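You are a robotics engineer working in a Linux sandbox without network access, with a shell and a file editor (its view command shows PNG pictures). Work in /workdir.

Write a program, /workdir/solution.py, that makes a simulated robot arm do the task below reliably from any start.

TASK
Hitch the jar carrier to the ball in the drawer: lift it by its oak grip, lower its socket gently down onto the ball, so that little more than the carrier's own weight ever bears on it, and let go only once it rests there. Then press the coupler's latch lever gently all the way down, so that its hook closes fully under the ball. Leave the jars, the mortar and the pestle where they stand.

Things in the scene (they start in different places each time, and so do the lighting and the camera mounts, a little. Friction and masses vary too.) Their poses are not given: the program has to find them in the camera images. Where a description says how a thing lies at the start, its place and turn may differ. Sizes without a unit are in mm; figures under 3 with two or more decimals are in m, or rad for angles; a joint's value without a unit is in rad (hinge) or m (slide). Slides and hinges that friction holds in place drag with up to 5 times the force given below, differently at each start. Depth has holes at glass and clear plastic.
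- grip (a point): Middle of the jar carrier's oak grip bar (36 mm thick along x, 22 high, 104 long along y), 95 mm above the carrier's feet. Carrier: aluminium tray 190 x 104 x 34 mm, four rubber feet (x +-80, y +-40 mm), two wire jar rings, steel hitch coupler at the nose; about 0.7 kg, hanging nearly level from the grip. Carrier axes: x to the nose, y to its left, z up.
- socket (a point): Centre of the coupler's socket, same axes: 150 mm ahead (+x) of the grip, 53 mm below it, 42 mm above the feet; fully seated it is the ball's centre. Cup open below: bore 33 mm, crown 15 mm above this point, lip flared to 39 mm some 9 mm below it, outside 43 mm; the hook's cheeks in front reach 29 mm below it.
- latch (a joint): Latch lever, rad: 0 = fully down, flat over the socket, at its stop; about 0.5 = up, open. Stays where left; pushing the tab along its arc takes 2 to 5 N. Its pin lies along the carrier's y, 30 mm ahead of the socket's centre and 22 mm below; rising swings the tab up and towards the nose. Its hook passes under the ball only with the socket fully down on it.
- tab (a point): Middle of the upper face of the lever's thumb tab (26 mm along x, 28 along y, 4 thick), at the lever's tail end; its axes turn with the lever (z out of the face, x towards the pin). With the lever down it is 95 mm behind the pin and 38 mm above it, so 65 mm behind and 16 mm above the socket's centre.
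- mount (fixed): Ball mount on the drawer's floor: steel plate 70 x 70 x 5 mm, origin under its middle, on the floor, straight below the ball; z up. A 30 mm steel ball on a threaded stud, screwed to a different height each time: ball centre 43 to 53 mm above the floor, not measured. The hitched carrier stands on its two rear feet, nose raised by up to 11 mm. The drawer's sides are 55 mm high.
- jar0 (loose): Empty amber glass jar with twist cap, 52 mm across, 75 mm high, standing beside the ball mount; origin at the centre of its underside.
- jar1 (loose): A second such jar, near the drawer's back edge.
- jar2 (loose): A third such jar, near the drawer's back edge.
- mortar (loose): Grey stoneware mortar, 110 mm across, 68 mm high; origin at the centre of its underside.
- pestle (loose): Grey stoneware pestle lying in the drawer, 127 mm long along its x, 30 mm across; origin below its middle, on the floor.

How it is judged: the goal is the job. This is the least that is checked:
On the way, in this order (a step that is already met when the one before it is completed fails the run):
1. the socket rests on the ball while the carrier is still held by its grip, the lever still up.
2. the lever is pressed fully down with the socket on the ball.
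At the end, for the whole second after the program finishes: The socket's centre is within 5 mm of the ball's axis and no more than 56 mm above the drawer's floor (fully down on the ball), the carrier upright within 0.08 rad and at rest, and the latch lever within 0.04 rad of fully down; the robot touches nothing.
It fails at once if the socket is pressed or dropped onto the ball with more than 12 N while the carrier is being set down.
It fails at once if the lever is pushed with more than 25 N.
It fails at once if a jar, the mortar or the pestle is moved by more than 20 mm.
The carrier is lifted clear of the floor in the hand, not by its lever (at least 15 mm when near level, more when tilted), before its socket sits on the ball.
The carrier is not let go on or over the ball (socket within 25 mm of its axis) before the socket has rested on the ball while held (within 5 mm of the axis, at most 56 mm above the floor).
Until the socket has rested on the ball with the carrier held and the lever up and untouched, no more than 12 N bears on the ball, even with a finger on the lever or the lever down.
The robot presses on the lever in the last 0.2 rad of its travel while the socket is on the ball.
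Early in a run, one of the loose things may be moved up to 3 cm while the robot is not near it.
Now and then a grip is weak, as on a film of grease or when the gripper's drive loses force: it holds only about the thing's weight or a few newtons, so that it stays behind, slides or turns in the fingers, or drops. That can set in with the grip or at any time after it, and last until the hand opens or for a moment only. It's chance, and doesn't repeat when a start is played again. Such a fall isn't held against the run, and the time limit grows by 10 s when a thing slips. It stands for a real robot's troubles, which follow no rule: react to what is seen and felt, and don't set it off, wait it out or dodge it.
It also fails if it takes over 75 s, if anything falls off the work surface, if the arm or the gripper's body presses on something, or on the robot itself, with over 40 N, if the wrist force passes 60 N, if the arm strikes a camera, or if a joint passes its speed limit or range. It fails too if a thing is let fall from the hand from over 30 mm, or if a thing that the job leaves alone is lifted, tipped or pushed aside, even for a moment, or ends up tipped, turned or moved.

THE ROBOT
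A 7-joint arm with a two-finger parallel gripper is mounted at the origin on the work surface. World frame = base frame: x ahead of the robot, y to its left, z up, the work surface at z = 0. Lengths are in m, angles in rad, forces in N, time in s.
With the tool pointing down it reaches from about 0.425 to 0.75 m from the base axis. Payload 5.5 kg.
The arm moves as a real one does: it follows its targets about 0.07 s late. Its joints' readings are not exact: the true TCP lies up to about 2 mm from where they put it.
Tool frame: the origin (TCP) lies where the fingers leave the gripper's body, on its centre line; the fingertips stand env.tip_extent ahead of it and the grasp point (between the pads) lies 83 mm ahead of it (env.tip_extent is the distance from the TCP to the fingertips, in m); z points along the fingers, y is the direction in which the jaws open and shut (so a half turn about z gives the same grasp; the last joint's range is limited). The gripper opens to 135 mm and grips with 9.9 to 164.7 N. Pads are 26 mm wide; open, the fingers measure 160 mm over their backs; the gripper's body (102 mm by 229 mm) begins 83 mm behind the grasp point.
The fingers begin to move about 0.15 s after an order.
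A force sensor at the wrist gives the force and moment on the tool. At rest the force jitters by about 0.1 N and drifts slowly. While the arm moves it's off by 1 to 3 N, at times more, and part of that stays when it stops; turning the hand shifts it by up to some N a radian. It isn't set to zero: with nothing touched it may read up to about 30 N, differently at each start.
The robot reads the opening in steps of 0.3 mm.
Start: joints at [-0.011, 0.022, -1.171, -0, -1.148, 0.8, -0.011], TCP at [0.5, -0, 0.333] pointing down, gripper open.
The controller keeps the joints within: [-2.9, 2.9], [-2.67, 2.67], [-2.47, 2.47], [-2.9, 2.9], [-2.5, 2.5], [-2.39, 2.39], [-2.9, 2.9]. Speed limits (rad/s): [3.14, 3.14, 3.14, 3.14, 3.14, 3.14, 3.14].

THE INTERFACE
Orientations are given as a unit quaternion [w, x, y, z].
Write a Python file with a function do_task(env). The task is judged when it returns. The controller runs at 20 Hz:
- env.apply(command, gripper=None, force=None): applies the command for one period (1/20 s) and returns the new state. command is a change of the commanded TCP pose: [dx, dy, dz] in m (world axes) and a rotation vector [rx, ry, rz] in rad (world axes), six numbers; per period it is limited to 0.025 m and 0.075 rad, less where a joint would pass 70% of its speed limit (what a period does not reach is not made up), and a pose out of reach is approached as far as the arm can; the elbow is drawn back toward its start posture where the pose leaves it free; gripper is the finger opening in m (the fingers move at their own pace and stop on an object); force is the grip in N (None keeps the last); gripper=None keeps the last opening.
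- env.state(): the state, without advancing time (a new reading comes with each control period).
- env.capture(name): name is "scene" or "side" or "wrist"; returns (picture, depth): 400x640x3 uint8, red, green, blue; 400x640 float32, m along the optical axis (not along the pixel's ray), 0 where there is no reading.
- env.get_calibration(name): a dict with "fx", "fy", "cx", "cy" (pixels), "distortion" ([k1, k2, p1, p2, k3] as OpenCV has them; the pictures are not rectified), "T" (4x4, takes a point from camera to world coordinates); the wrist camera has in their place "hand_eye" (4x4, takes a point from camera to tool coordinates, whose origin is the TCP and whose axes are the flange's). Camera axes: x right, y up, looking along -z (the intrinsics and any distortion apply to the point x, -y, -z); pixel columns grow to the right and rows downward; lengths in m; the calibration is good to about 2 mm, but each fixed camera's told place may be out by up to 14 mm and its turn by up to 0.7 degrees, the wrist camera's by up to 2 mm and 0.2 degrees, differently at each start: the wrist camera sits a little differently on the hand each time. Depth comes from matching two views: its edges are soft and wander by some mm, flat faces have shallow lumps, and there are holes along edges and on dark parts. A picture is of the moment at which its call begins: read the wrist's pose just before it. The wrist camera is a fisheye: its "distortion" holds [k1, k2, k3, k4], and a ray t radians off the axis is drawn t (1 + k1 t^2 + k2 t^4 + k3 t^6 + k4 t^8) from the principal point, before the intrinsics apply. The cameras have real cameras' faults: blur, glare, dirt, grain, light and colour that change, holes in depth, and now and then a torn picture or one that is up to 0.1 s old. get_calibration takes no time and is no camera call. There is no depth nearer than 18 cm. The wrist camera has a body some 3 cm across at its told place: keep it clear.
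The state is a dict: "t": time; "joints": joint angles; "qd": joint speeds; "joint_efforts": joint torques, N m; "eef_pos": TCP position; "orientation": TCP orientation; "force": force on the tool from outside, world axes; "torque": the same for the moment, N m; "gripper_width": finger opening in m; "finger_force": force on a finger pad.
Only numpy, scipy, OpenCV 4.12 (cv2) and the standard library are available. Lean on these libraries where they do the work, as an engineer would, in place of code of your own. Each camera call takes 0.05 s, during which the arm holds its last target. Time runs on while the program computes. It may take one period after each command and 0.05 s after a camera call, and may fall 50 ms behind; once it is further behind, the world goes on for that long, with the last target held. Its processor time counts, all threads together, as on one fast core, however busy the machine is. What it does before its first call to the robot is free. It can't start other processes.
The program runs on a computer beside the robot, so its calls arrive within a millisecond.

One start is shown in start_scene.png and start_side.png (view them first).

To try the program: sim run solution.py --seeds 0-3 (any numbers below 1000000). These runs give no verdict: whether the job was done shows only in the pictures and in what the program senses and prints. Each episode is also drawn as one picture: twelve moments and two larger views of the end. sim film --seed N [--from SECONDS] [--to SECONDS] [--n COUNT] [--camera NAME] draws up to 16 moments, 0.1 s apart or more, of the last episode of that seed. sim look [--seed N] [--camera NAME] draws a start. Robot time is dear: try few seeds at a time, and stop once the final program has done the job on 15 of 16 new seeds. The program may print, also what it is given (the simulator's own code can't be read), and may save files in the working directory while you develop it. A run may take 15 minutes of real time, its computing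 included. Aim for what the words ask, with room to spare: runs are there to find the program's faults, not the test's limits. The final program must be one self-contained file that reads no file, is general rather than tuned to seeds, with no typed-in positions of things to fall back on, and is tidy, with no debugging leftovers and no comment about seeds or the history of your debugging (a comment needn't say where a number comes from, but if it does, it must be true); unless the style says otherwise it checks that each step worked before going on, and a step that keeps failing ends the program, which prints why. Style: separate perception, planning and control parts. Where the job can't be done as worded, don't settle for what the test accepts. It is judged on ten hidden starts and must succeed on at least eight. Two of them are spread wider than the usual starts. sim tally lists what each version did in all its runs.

View /workdir/start_scene.png

View /workdir/start_side.png

```bash
cd /workdir; ls -la; sim --help; sim run --help; sim film --help; sim look --help; nproc; python3 -V
```

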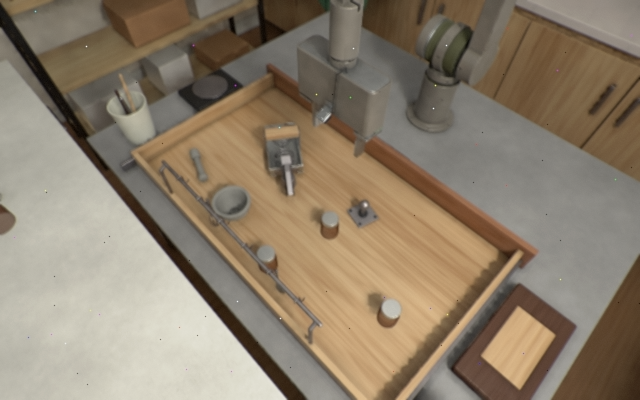

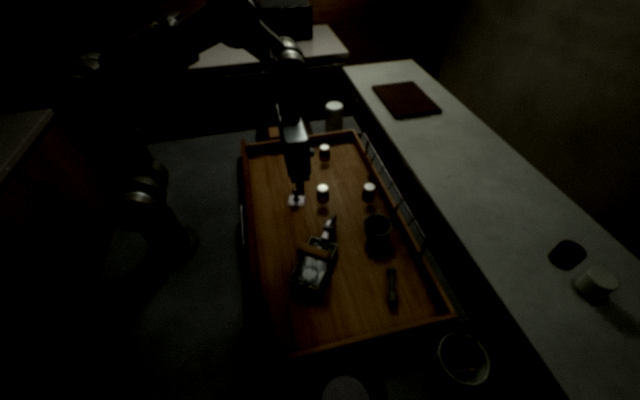

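```text
total 532
drwxr-xr-x  3 agent agent   4096 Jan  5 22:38 .
drwxr-xr-x 23 root  root    4096 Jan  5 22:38 ..
drwxr-xr-x  2 agent agent   4096 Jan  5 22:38 pics
-rw-r--r--  1 agent agent 322516 Jan  1  1970 start_scene.png
-rw-r--r--  1 agent agent 207653 Jan  1  1970 start_side.png
usage: sim [-h] {run,look,film,tally} ...

positional arguments:
  {run,look,film,tally}

options:
  -h, --help            show this help message and exit
usage: sim run [-h] [--seeds SEEDS] [--film] program

positional arguments:
  program

options:
  -h, --help     show this help message and exit
  --seeds SEEDS
  --film
usage: sim film [-h] [--seed SEED] [--from START] [--to STOP] [--n N]
                [--camera CAMERA]

options:
  -h, --help       show this help message and exit
  --seed SEED
  --from START
  --to STOP
  --n N
  --camera CAMERA
usage: sim look [-h] [--seed SEED] [--camera CAMERA]

options:
  -h, --help       show this help message and exit
  --seed SEED
  --camera CAMERA
4
Python 3.13.15
```

```bash
cd /workdir; mkdir -p data; cat > probe0.py <<'E'
import numpy as np, pickle, time, os
def do_task(env):
    out={}
    s=env.state(); print(s, env.tip_extent)
    for n in ("scene","side","wrist"):
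        c=env.get_calibration(n); print(n,c)
        out[n]=(env.state(),c,env.capture(n))
    k=len([f for f in os.listdir('data') if f.startswith('p0_')])
    pickle.dump(out,open(f'data/p0_{k}.pkl','wb'))
E
time sim run probe0.py --seeds 0; sim look --seed 0 --camera wrist; ls pics data
```

```text
seed 0: ran (1.45 s)
  peaks (forces smoothed over 0.04 s; joint_speed as a share of its limit): {'wrist_N': 0.02, 'joint_speed': 0.0}
  printed:
    {'t': 0.0, 'joints': array([-1.14014768e-02,  2.29776745e-02, -1.17157102e+00,  7.36589577e-05,
           -1.14814744e+00,  8.00196421e-01, -1.13969704e-02]), 'qd': array([-3.93462475e-03, -1.69468150e-03, -2.32118691e-03,  5.42171346e-05,
            9.89276028e-04,  5.88260351e-03,  6.23608087e-04]), 'joint_efforts': array([-4.20231042e-02, -5.26811009e+01,  3.96455504e+01, -2.17893063e+00,
            4.04747720e+00,  3.12616885e-03,  4.05329496e-02]), 'eef_pos': array([4.99764811e-01, 2.32168505e-05, 3.32162951e-01]), 'orientation': array([-6.49519084e-04, -1.13014542e-05,  9.99999788e-01,  4.16510104e-05]), 'force': array([  5.48675661,  10.43930142, -17.47905187]), 'torque': array([ 0.5149952 , -0.23794566,  0.01780595]), 'finger_force': 0.0, 'gripper_width': 0.135161} 0.0942
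    scene {'fx': 391.31, 'fy': 390.74, 'cx': 316.67, 'cy': 197.13, 'distortion': array([-0.05383,  0.0624 ,  0.00013,  0.00065, -0.02057]), 'T': array([[-0.74216319, -0.55429884,  0.376758  ,  1.01117657],
           [ 0.67008577, -0.62489433,  0.4006147 ,  0.47124786],
           [ 0.01337367,  0.54978166,  0.83520134,  1.01189369],
           [ 0.        ,  0.        ,  0.        ,  1.        ]])}
    side {'fx': 290.20000000000005, 'fy': 290.20000000000005, 'cx': 323.3888888888889, 'cy': 203.01111111111112, 'distortion': array([0., 0., 0., 0., 0.]), 'T': array([[ 9.73271035e-01,  1.66032463e-01, -1.58671716e-01,
             4.33600474e-01],
           [-2.29658236e-01,  7.01318737e-01, -6.74840073e-01,
            -7.51661839e-01],
           [-7.65912030e-04,  6.93242562e-01,  7.20703936e-01,
             9.11990314e-01],
           [ 0.00000000e+00,  0.00000000e+00,  0.00000000e+00,
             1.00000000e+00]])}
    wrist {'fx': 247.03200000000004, 'fy': 247.12800000000004, 'cx': 319.044, 'cy': 201.42800000000003, 'distortion': array([-0.02242,  0.00425, -0.00316,  0.00027]), 'hand_eye': array([[-4.43832904e-04,  9.53479344e-01,  3.01458029e-01,
             9.53466903e-02],
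           [ 9.99999857e-01,  3.33706023e-04,  4.16811060e-04,
             9.92888329e-03],
           [ 2.96822376e-04,  3.01458171e-01, -9.53479356e-01,
            -9.98147025e-02],
           [ 0.00000000e+00,  0.00000000e+00,  0.00000000e+00,
             1.00000000e+00]])}
1 run
picture: /workdir/pics/look_1.png
data:
p0_0.pkl

pics:
look_1.png

real	0m3.234s
user	0m0.024s
sys	0m0.000s
```

View /workdir/pics/look_1.png

```bash
cd /workdir; for s in 1 2 3 4 5 6 7 8 9; do sim look --seed $s --camera scene; done; ls pics; python3 -c "
import cv2,numpy as np
ims=[cv2.imread(f'pics/look_{i}.png') for i in range(2,11)]
print(ims[0].shape)
ims=[cv2.resize(i,(640,400)) for i in ims]
cv2.imwrite('m.png',np.vstack([np.hstack(ims[i:i+3]) for i in (0,3,6)]))"; python3 -c "import matplotlib; print(matplotlib.__version__)"
```

View /workdir/m.png

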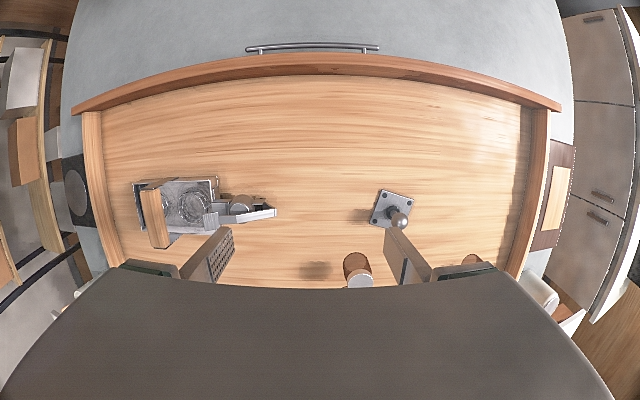

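```text
picture: /workdir/pics/look_2.png
picture: /workdir/pics/look_3.png
picture: /workdir/pics/look_4.png
picture: /workdir/pics/look_5.png
picture: /workdir/pics/look_6.png
picture: /workdir/pics/look_7.png
picture: /workdir/pics/look_8.png
picture: /workdir/pics/look_9.png
picture: /workdir/pics/look_10.png
look_1.png
look_10.png
look_2.png
look_3.png
look_4.png
look_5.png
look_6.png
look_7.png
look_8.png
look_9.png
(400, 640, 3)
Traceback (most recent call last):
  File "<string>", line 1, in <module>
    import matplotlib; print(matplotlib.__version__)
    ^^^^^^^^^^^^^^^^^
ModuleNotFoundError: No module named 'matplotlib'
```

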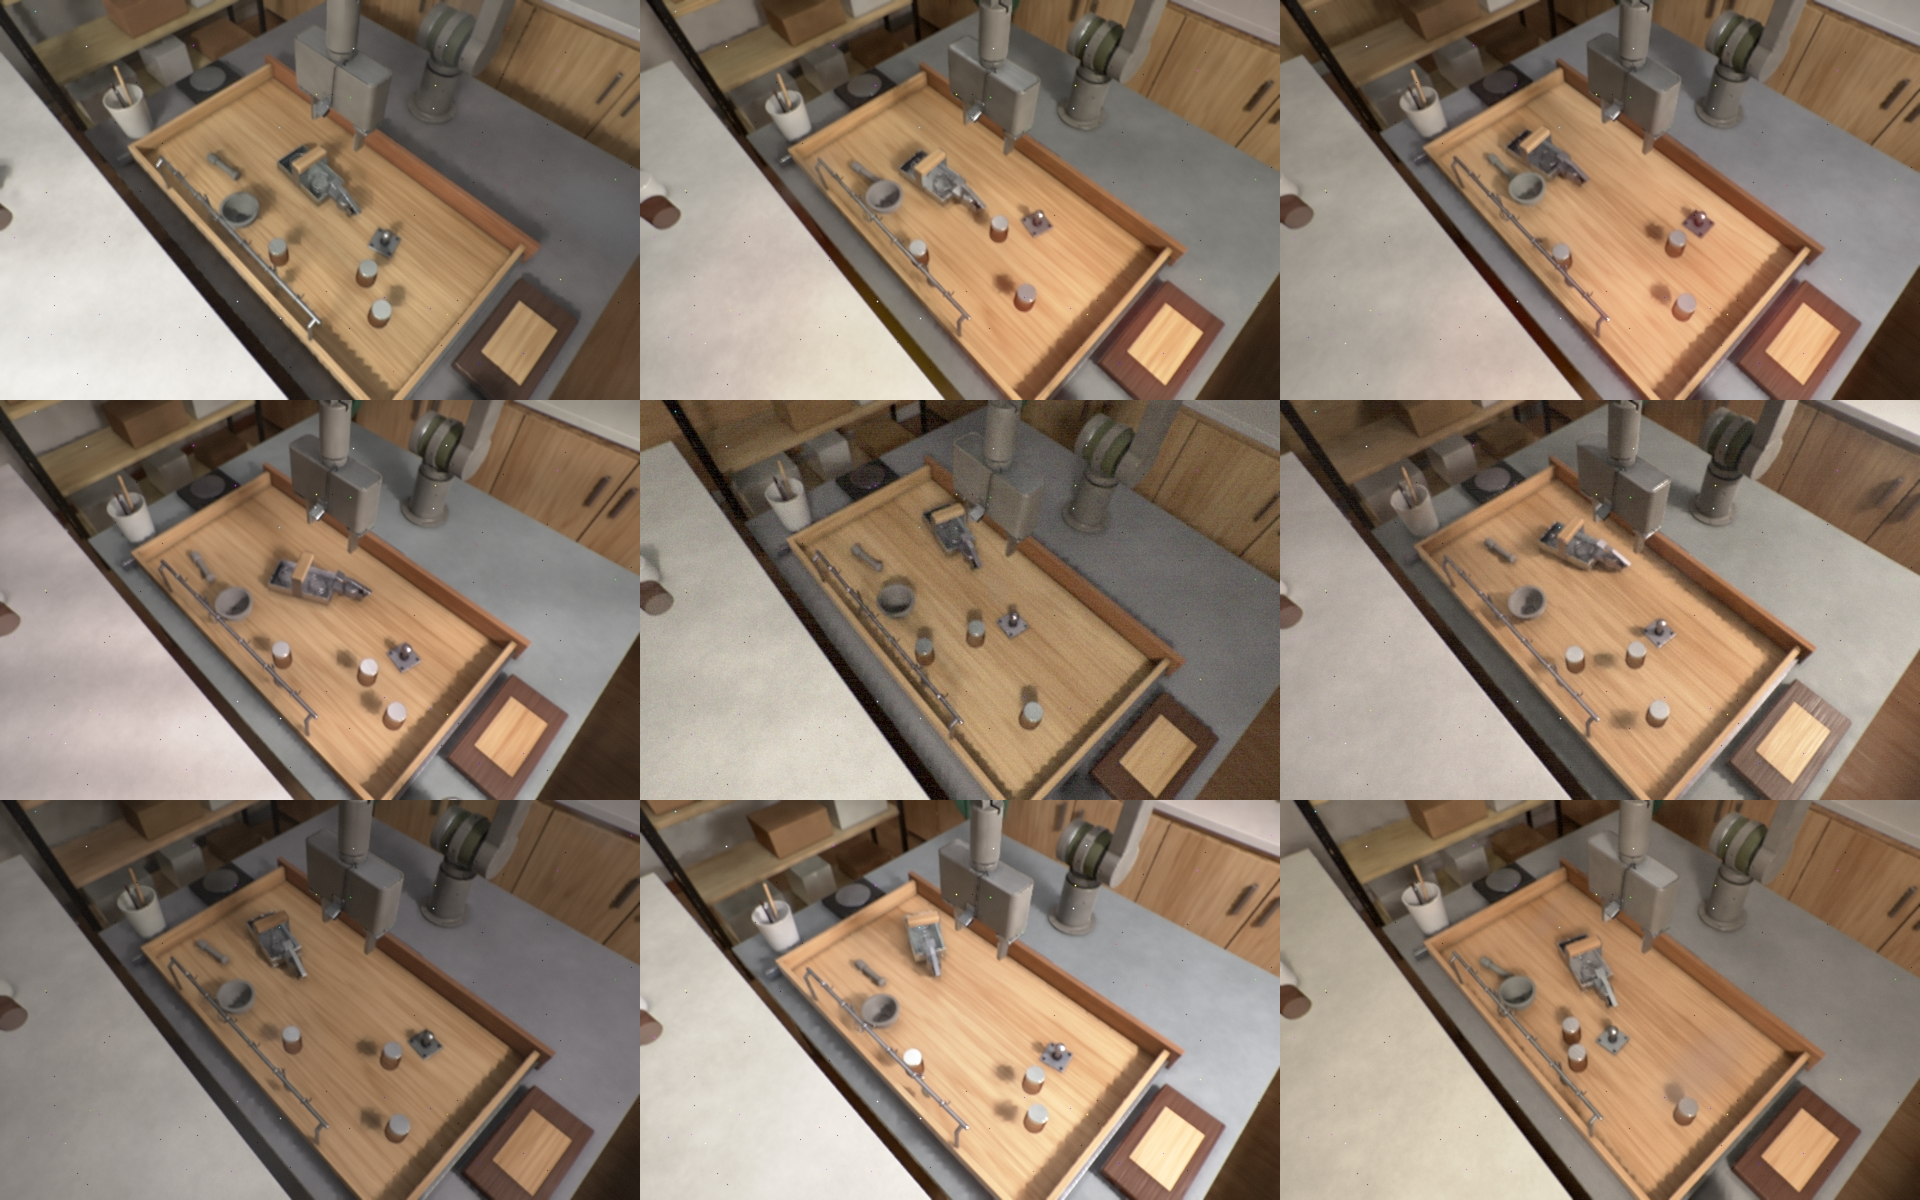

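```bash
cd /workdir; cat > lib.py <<'E'
import numpy as np, cv2, pickle
from scipy.spatial.transform import Rotation as R
def pose(s):
    T=np.eye(4); q=s['orientation']; T[:3,:3]=R.from_quat([q[1],q[2],q[3],q[0]]).as_matrix(); T[:3,3]=s['eef_pos']; return T
def Kof(c): return np.array([[c['fx'],0,c['cx']],[0,c['fy'],c['cy']],[0,0,1]])
def rays(c):
    u,v=np.meshgrid(np.arange(640.),np.arange(400.)); p=np.stack([u,v],-1).reshape(-1,1,2)
    if 'hand_eye' in c: n=cv2.fisheye.undistortPoints(p,Kof(c),np.array(c['distortion']))
    else: n=cv2.undistortPoints(p,Kof(c),np.array(c['distortion']))
    n=n.reshape(400,640,2); return np.dstack([n[...,0],-n[...,1],-np.ones((400,640))])
def camT(s,c): return pose(s)@c['hand_eye'] if 'hand_eye' in c else c['T']
def cloud(s,c,d):
    T=camT(s,c); return (rays(c)*d[...,None])@T[:3,:3].T+T[:3,3]
def proj(s,c,P):
    T=camT(s,c); q=(P.reshape(-1,3)-T[:3,3])@T[:3,:3]*[1,-1,-1]
    if 'hand_eye' in c: return cv2.fisheye.projectPoints(q.reshape(-1,1,3),np.zeros(3),np.zeros(3),Kof(c),np.array(c['distortion']))[0].reshape(P.shape[:-1]+(2,))
    return cv2.projectPoints(q.reshape(-1,1,3),np.zeros(3),np.zeros(3),Kof(c),np.array(c['distortion']))[0].reshape(P.shape[:-1]+(2,))
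def hcol(z,ok,lo=0,hi=.13):
    im=cv2.applyColorMap(np.clip((z-lo)/(hi-lo)*255,0,255).astype(np.uint8),cv2.COLORMAP_TURBO); im[~ok]=0; return im
E
python3 -c "
from lib import *
o=pickle.load(open('data/p0_0.pkl','rb'));rows=[]
for n,(s,c,(im,d)) in o.items():
    P=cloud(s,c,d); rows.append(np.hstack([im[...,::-1],hcol(P[...,2],d>0)]))
    m=(d>0)&(abs(P[...,0]-.55)<.1)&(abs(P[...,1])<.3); print(n,np.percentile(P[m][:,2],[5,25,50,75]))
cv2.imwrite('m.png',np.vstack(rows))"
```

View /workdir/m.png

```text
scene [0.01617157 0.02031787 0.03248977 0.44629205]
side [0.00267689 0.00932344 0.05370735 0.50430083]
wrist [0.00727157 0.00873175 0.0099202  0.01826035]
```

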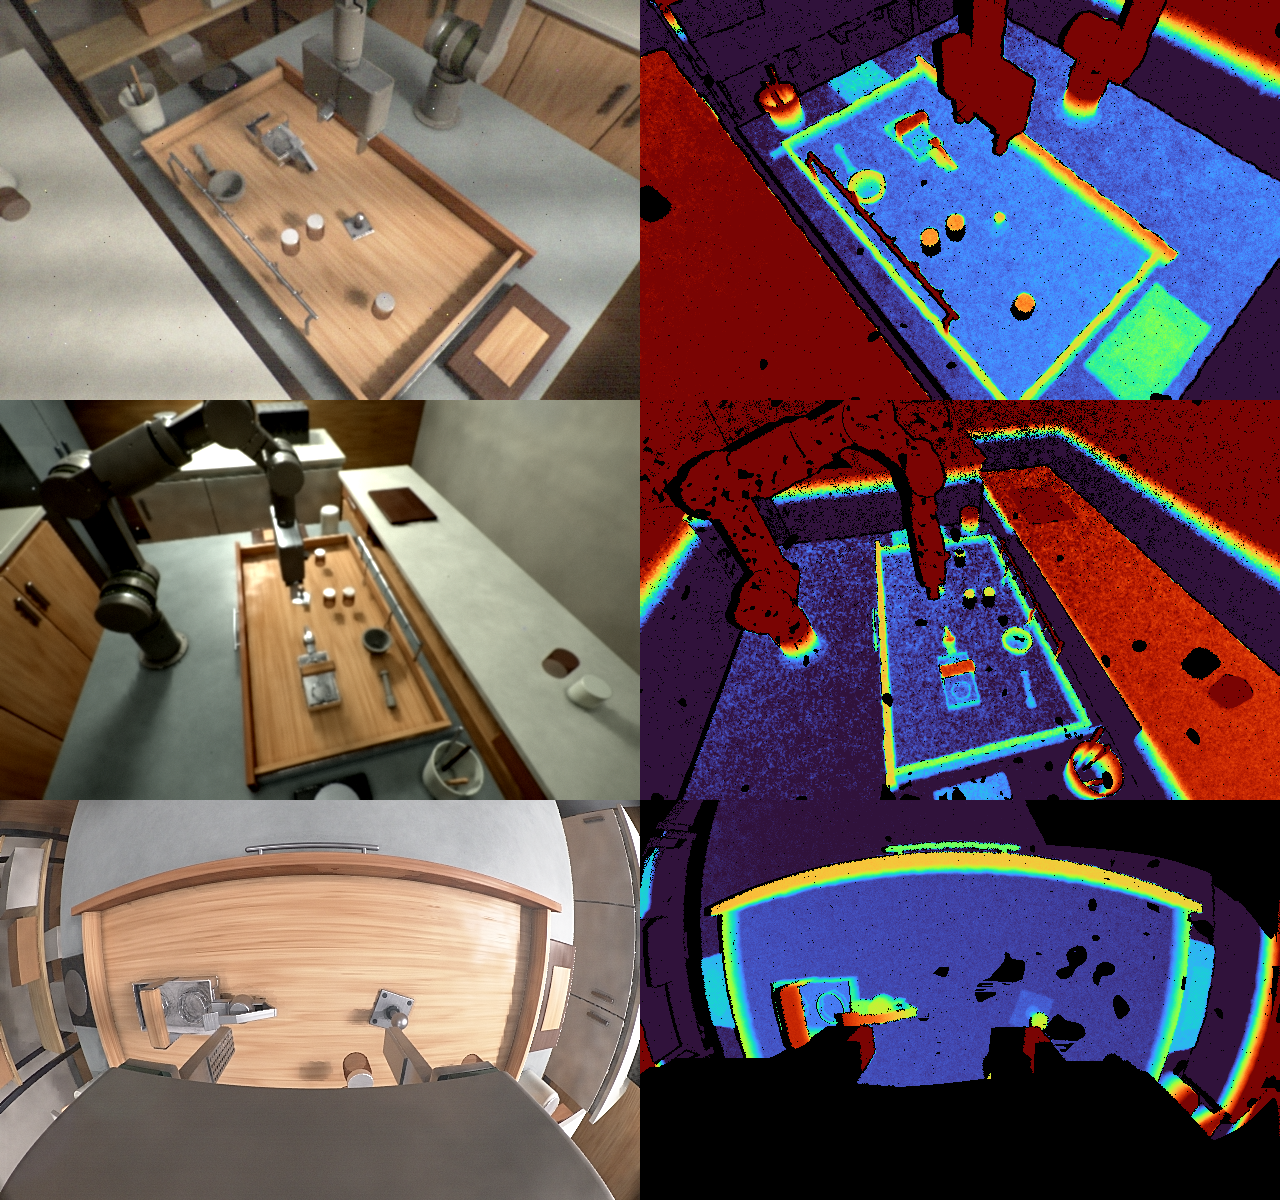

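```bash
cd /workdir; python3 -c "
from lib import *
o=pickle.load(open('data/p0_0.pkl','rb'))
s,c,(im,d)=o['wrist'];P=cloud(s,c,d)
print(P[215,153],P[220,399],P[222,215])"
cat > probe1.py <<'E'
import numpy as np, pickle, os
from scipy.spatial.transform import Rotation as R
def do_task(env):
    s=env.state(); q=s['orientation']
    cur=[s['eef_pos'].copy(),R.from_quat([q[1],q[2],q[3],q[0]])]
    log=[];shots=[]
    def go(p,yaw):
        r=R.from_euler('z',yaw)*R.from_euler('y',np.pi); dp=np.array(p)-cur[0]; dr=(r*cur[1].inv()).as_rotvec()
        n=int(max(np.linalg.norm(dp)/.2,np.linalg.norm(dr)/.7,.5)*20); u=np.linspace(0,1,n+1); w=np.diff(u**3*(10-15*u+6*u*u))
        for k in w: log.append(env.apply(np.r_[dp*k,dr*k]))
        for k in range(8): log.append(env.apply(np.zeros(6)))
        cur[:]=[np.array(p,float),r]
        s=env.state(); shots.append((s,env.capture('wrist'))); print(np.round(s['eef_pos']-p,4),np.round(s['force'],2),np.round(s['torque'],3))
    shots.append((env.state(),env.capture('wrist')))
    for p,y in [((.64,.2,.33),0),((.66,0,.33),0),((.64,-.2,.33),0),((.58,-.18,.24),0),((.58,-.12,.21),0),((.52,-.24,.23),0),((.5,-.12,.22),1.5),((.5,-.24,.22),-1.5),((.45,-.2,.22),-2.6),((.58,-.05,.22),0),((.58,.13,.2),0),((.58,.13,.16),0),((.5,-.05,.2),0)]: go(p,y)
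    pickle.dump((env.get_calibration('wrist'),shots,log),open('data/p1.pkl','wb'))
E
sim run probe1.py --seeds 0
python3 -c "
from lib import *
c,sh,log=pickle.load(open('data/p1.pkl','rb'));rows=[]
for s,(im,d) in sh:
    P=cloud(s,c,d); rows.append(np.hstack([im[...,::-1],hcol(P[...,2],d>0)])[:310])
cv2.imwrite('m.png',np.vstack(rows[1:7]));cv2.imwrite('m2.png',np.vstack(rows[7:]))"
```

View /workdir/m.png

View /workdir/m2.png

```text
[ 0.52709071 -0.2629927   0.11667666] [0.5500778  0.14059316 0.07099897] [ 0.53898646 -0.14770382  0.10846334]
seed 0: ran (26.16 s, 0.06 s of it while the program computed)
  peaks (forces smoothed over 0.04 s; joint_speed as a share of its limit): {'wrist_N': 3.11, 'joint_speed': 0.43}
  printed:
    [0.0005 0.     0.0013] [  5.56  10.62 -17.39] [ 0.517 -0.234  0.02 ]
    [0.0003 0.0008 0.0005] [  5.71  10.97 -17.7 ] [ 0.536 -0.242  0.023]
    [ 0.0001 -0.0006  0.0007] [  5.57  10.85 -17.67] [ 0.528 -0.229  0.023]
    [ 0.0003 -0.0013  0.0007] [  5.4   10.41 -17.34] [ 0.522 -0.219  0.018]
    [-0.0001  0.0005  0.0003] [  5.52  10.53 -17.62] [ 0.515 -0.239  0.022]
    [ 0.0003  0.0006 -0.0005] [  6.17  11.36 -17.78] [ 0.603 -0.28   0.034]
    [-0.     -0.0006  0.0007] [ -0.32   6.71 -17.31] [0.262 0.138 0.058]
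    [0.0003 0.0001 0.0005] [  9.38   5.17 -17.76] [ 0.162 -0.512 -0.07 ]
    [ 0.0002 -0.0003  0.0006] [  6.21   1.17 -17.76] [-0.11  -0.303 -0.06 ]
    [ 0.0002 -0.0006  0.0006] [  5.52  10.34 -17.64] [ 0.515 -0.234  0.024]
    [-0.0001 -0.0001  0.0006] [  5.21  10.85 -17.78] [ 0.532 -0.217  0.015]
    [0.0003 0.0006 0.0004] [  5.36  10.47 -17.32] [ 0.523 -0.223  0.02 ]
    [0.0006 0.0001 0.0004] [  4.99  10.73 -17.45] [ 0.53  -0.22   0.018]
seed 0 drawn, picture: /workdir/pics/film_2_0.png
1 run
```

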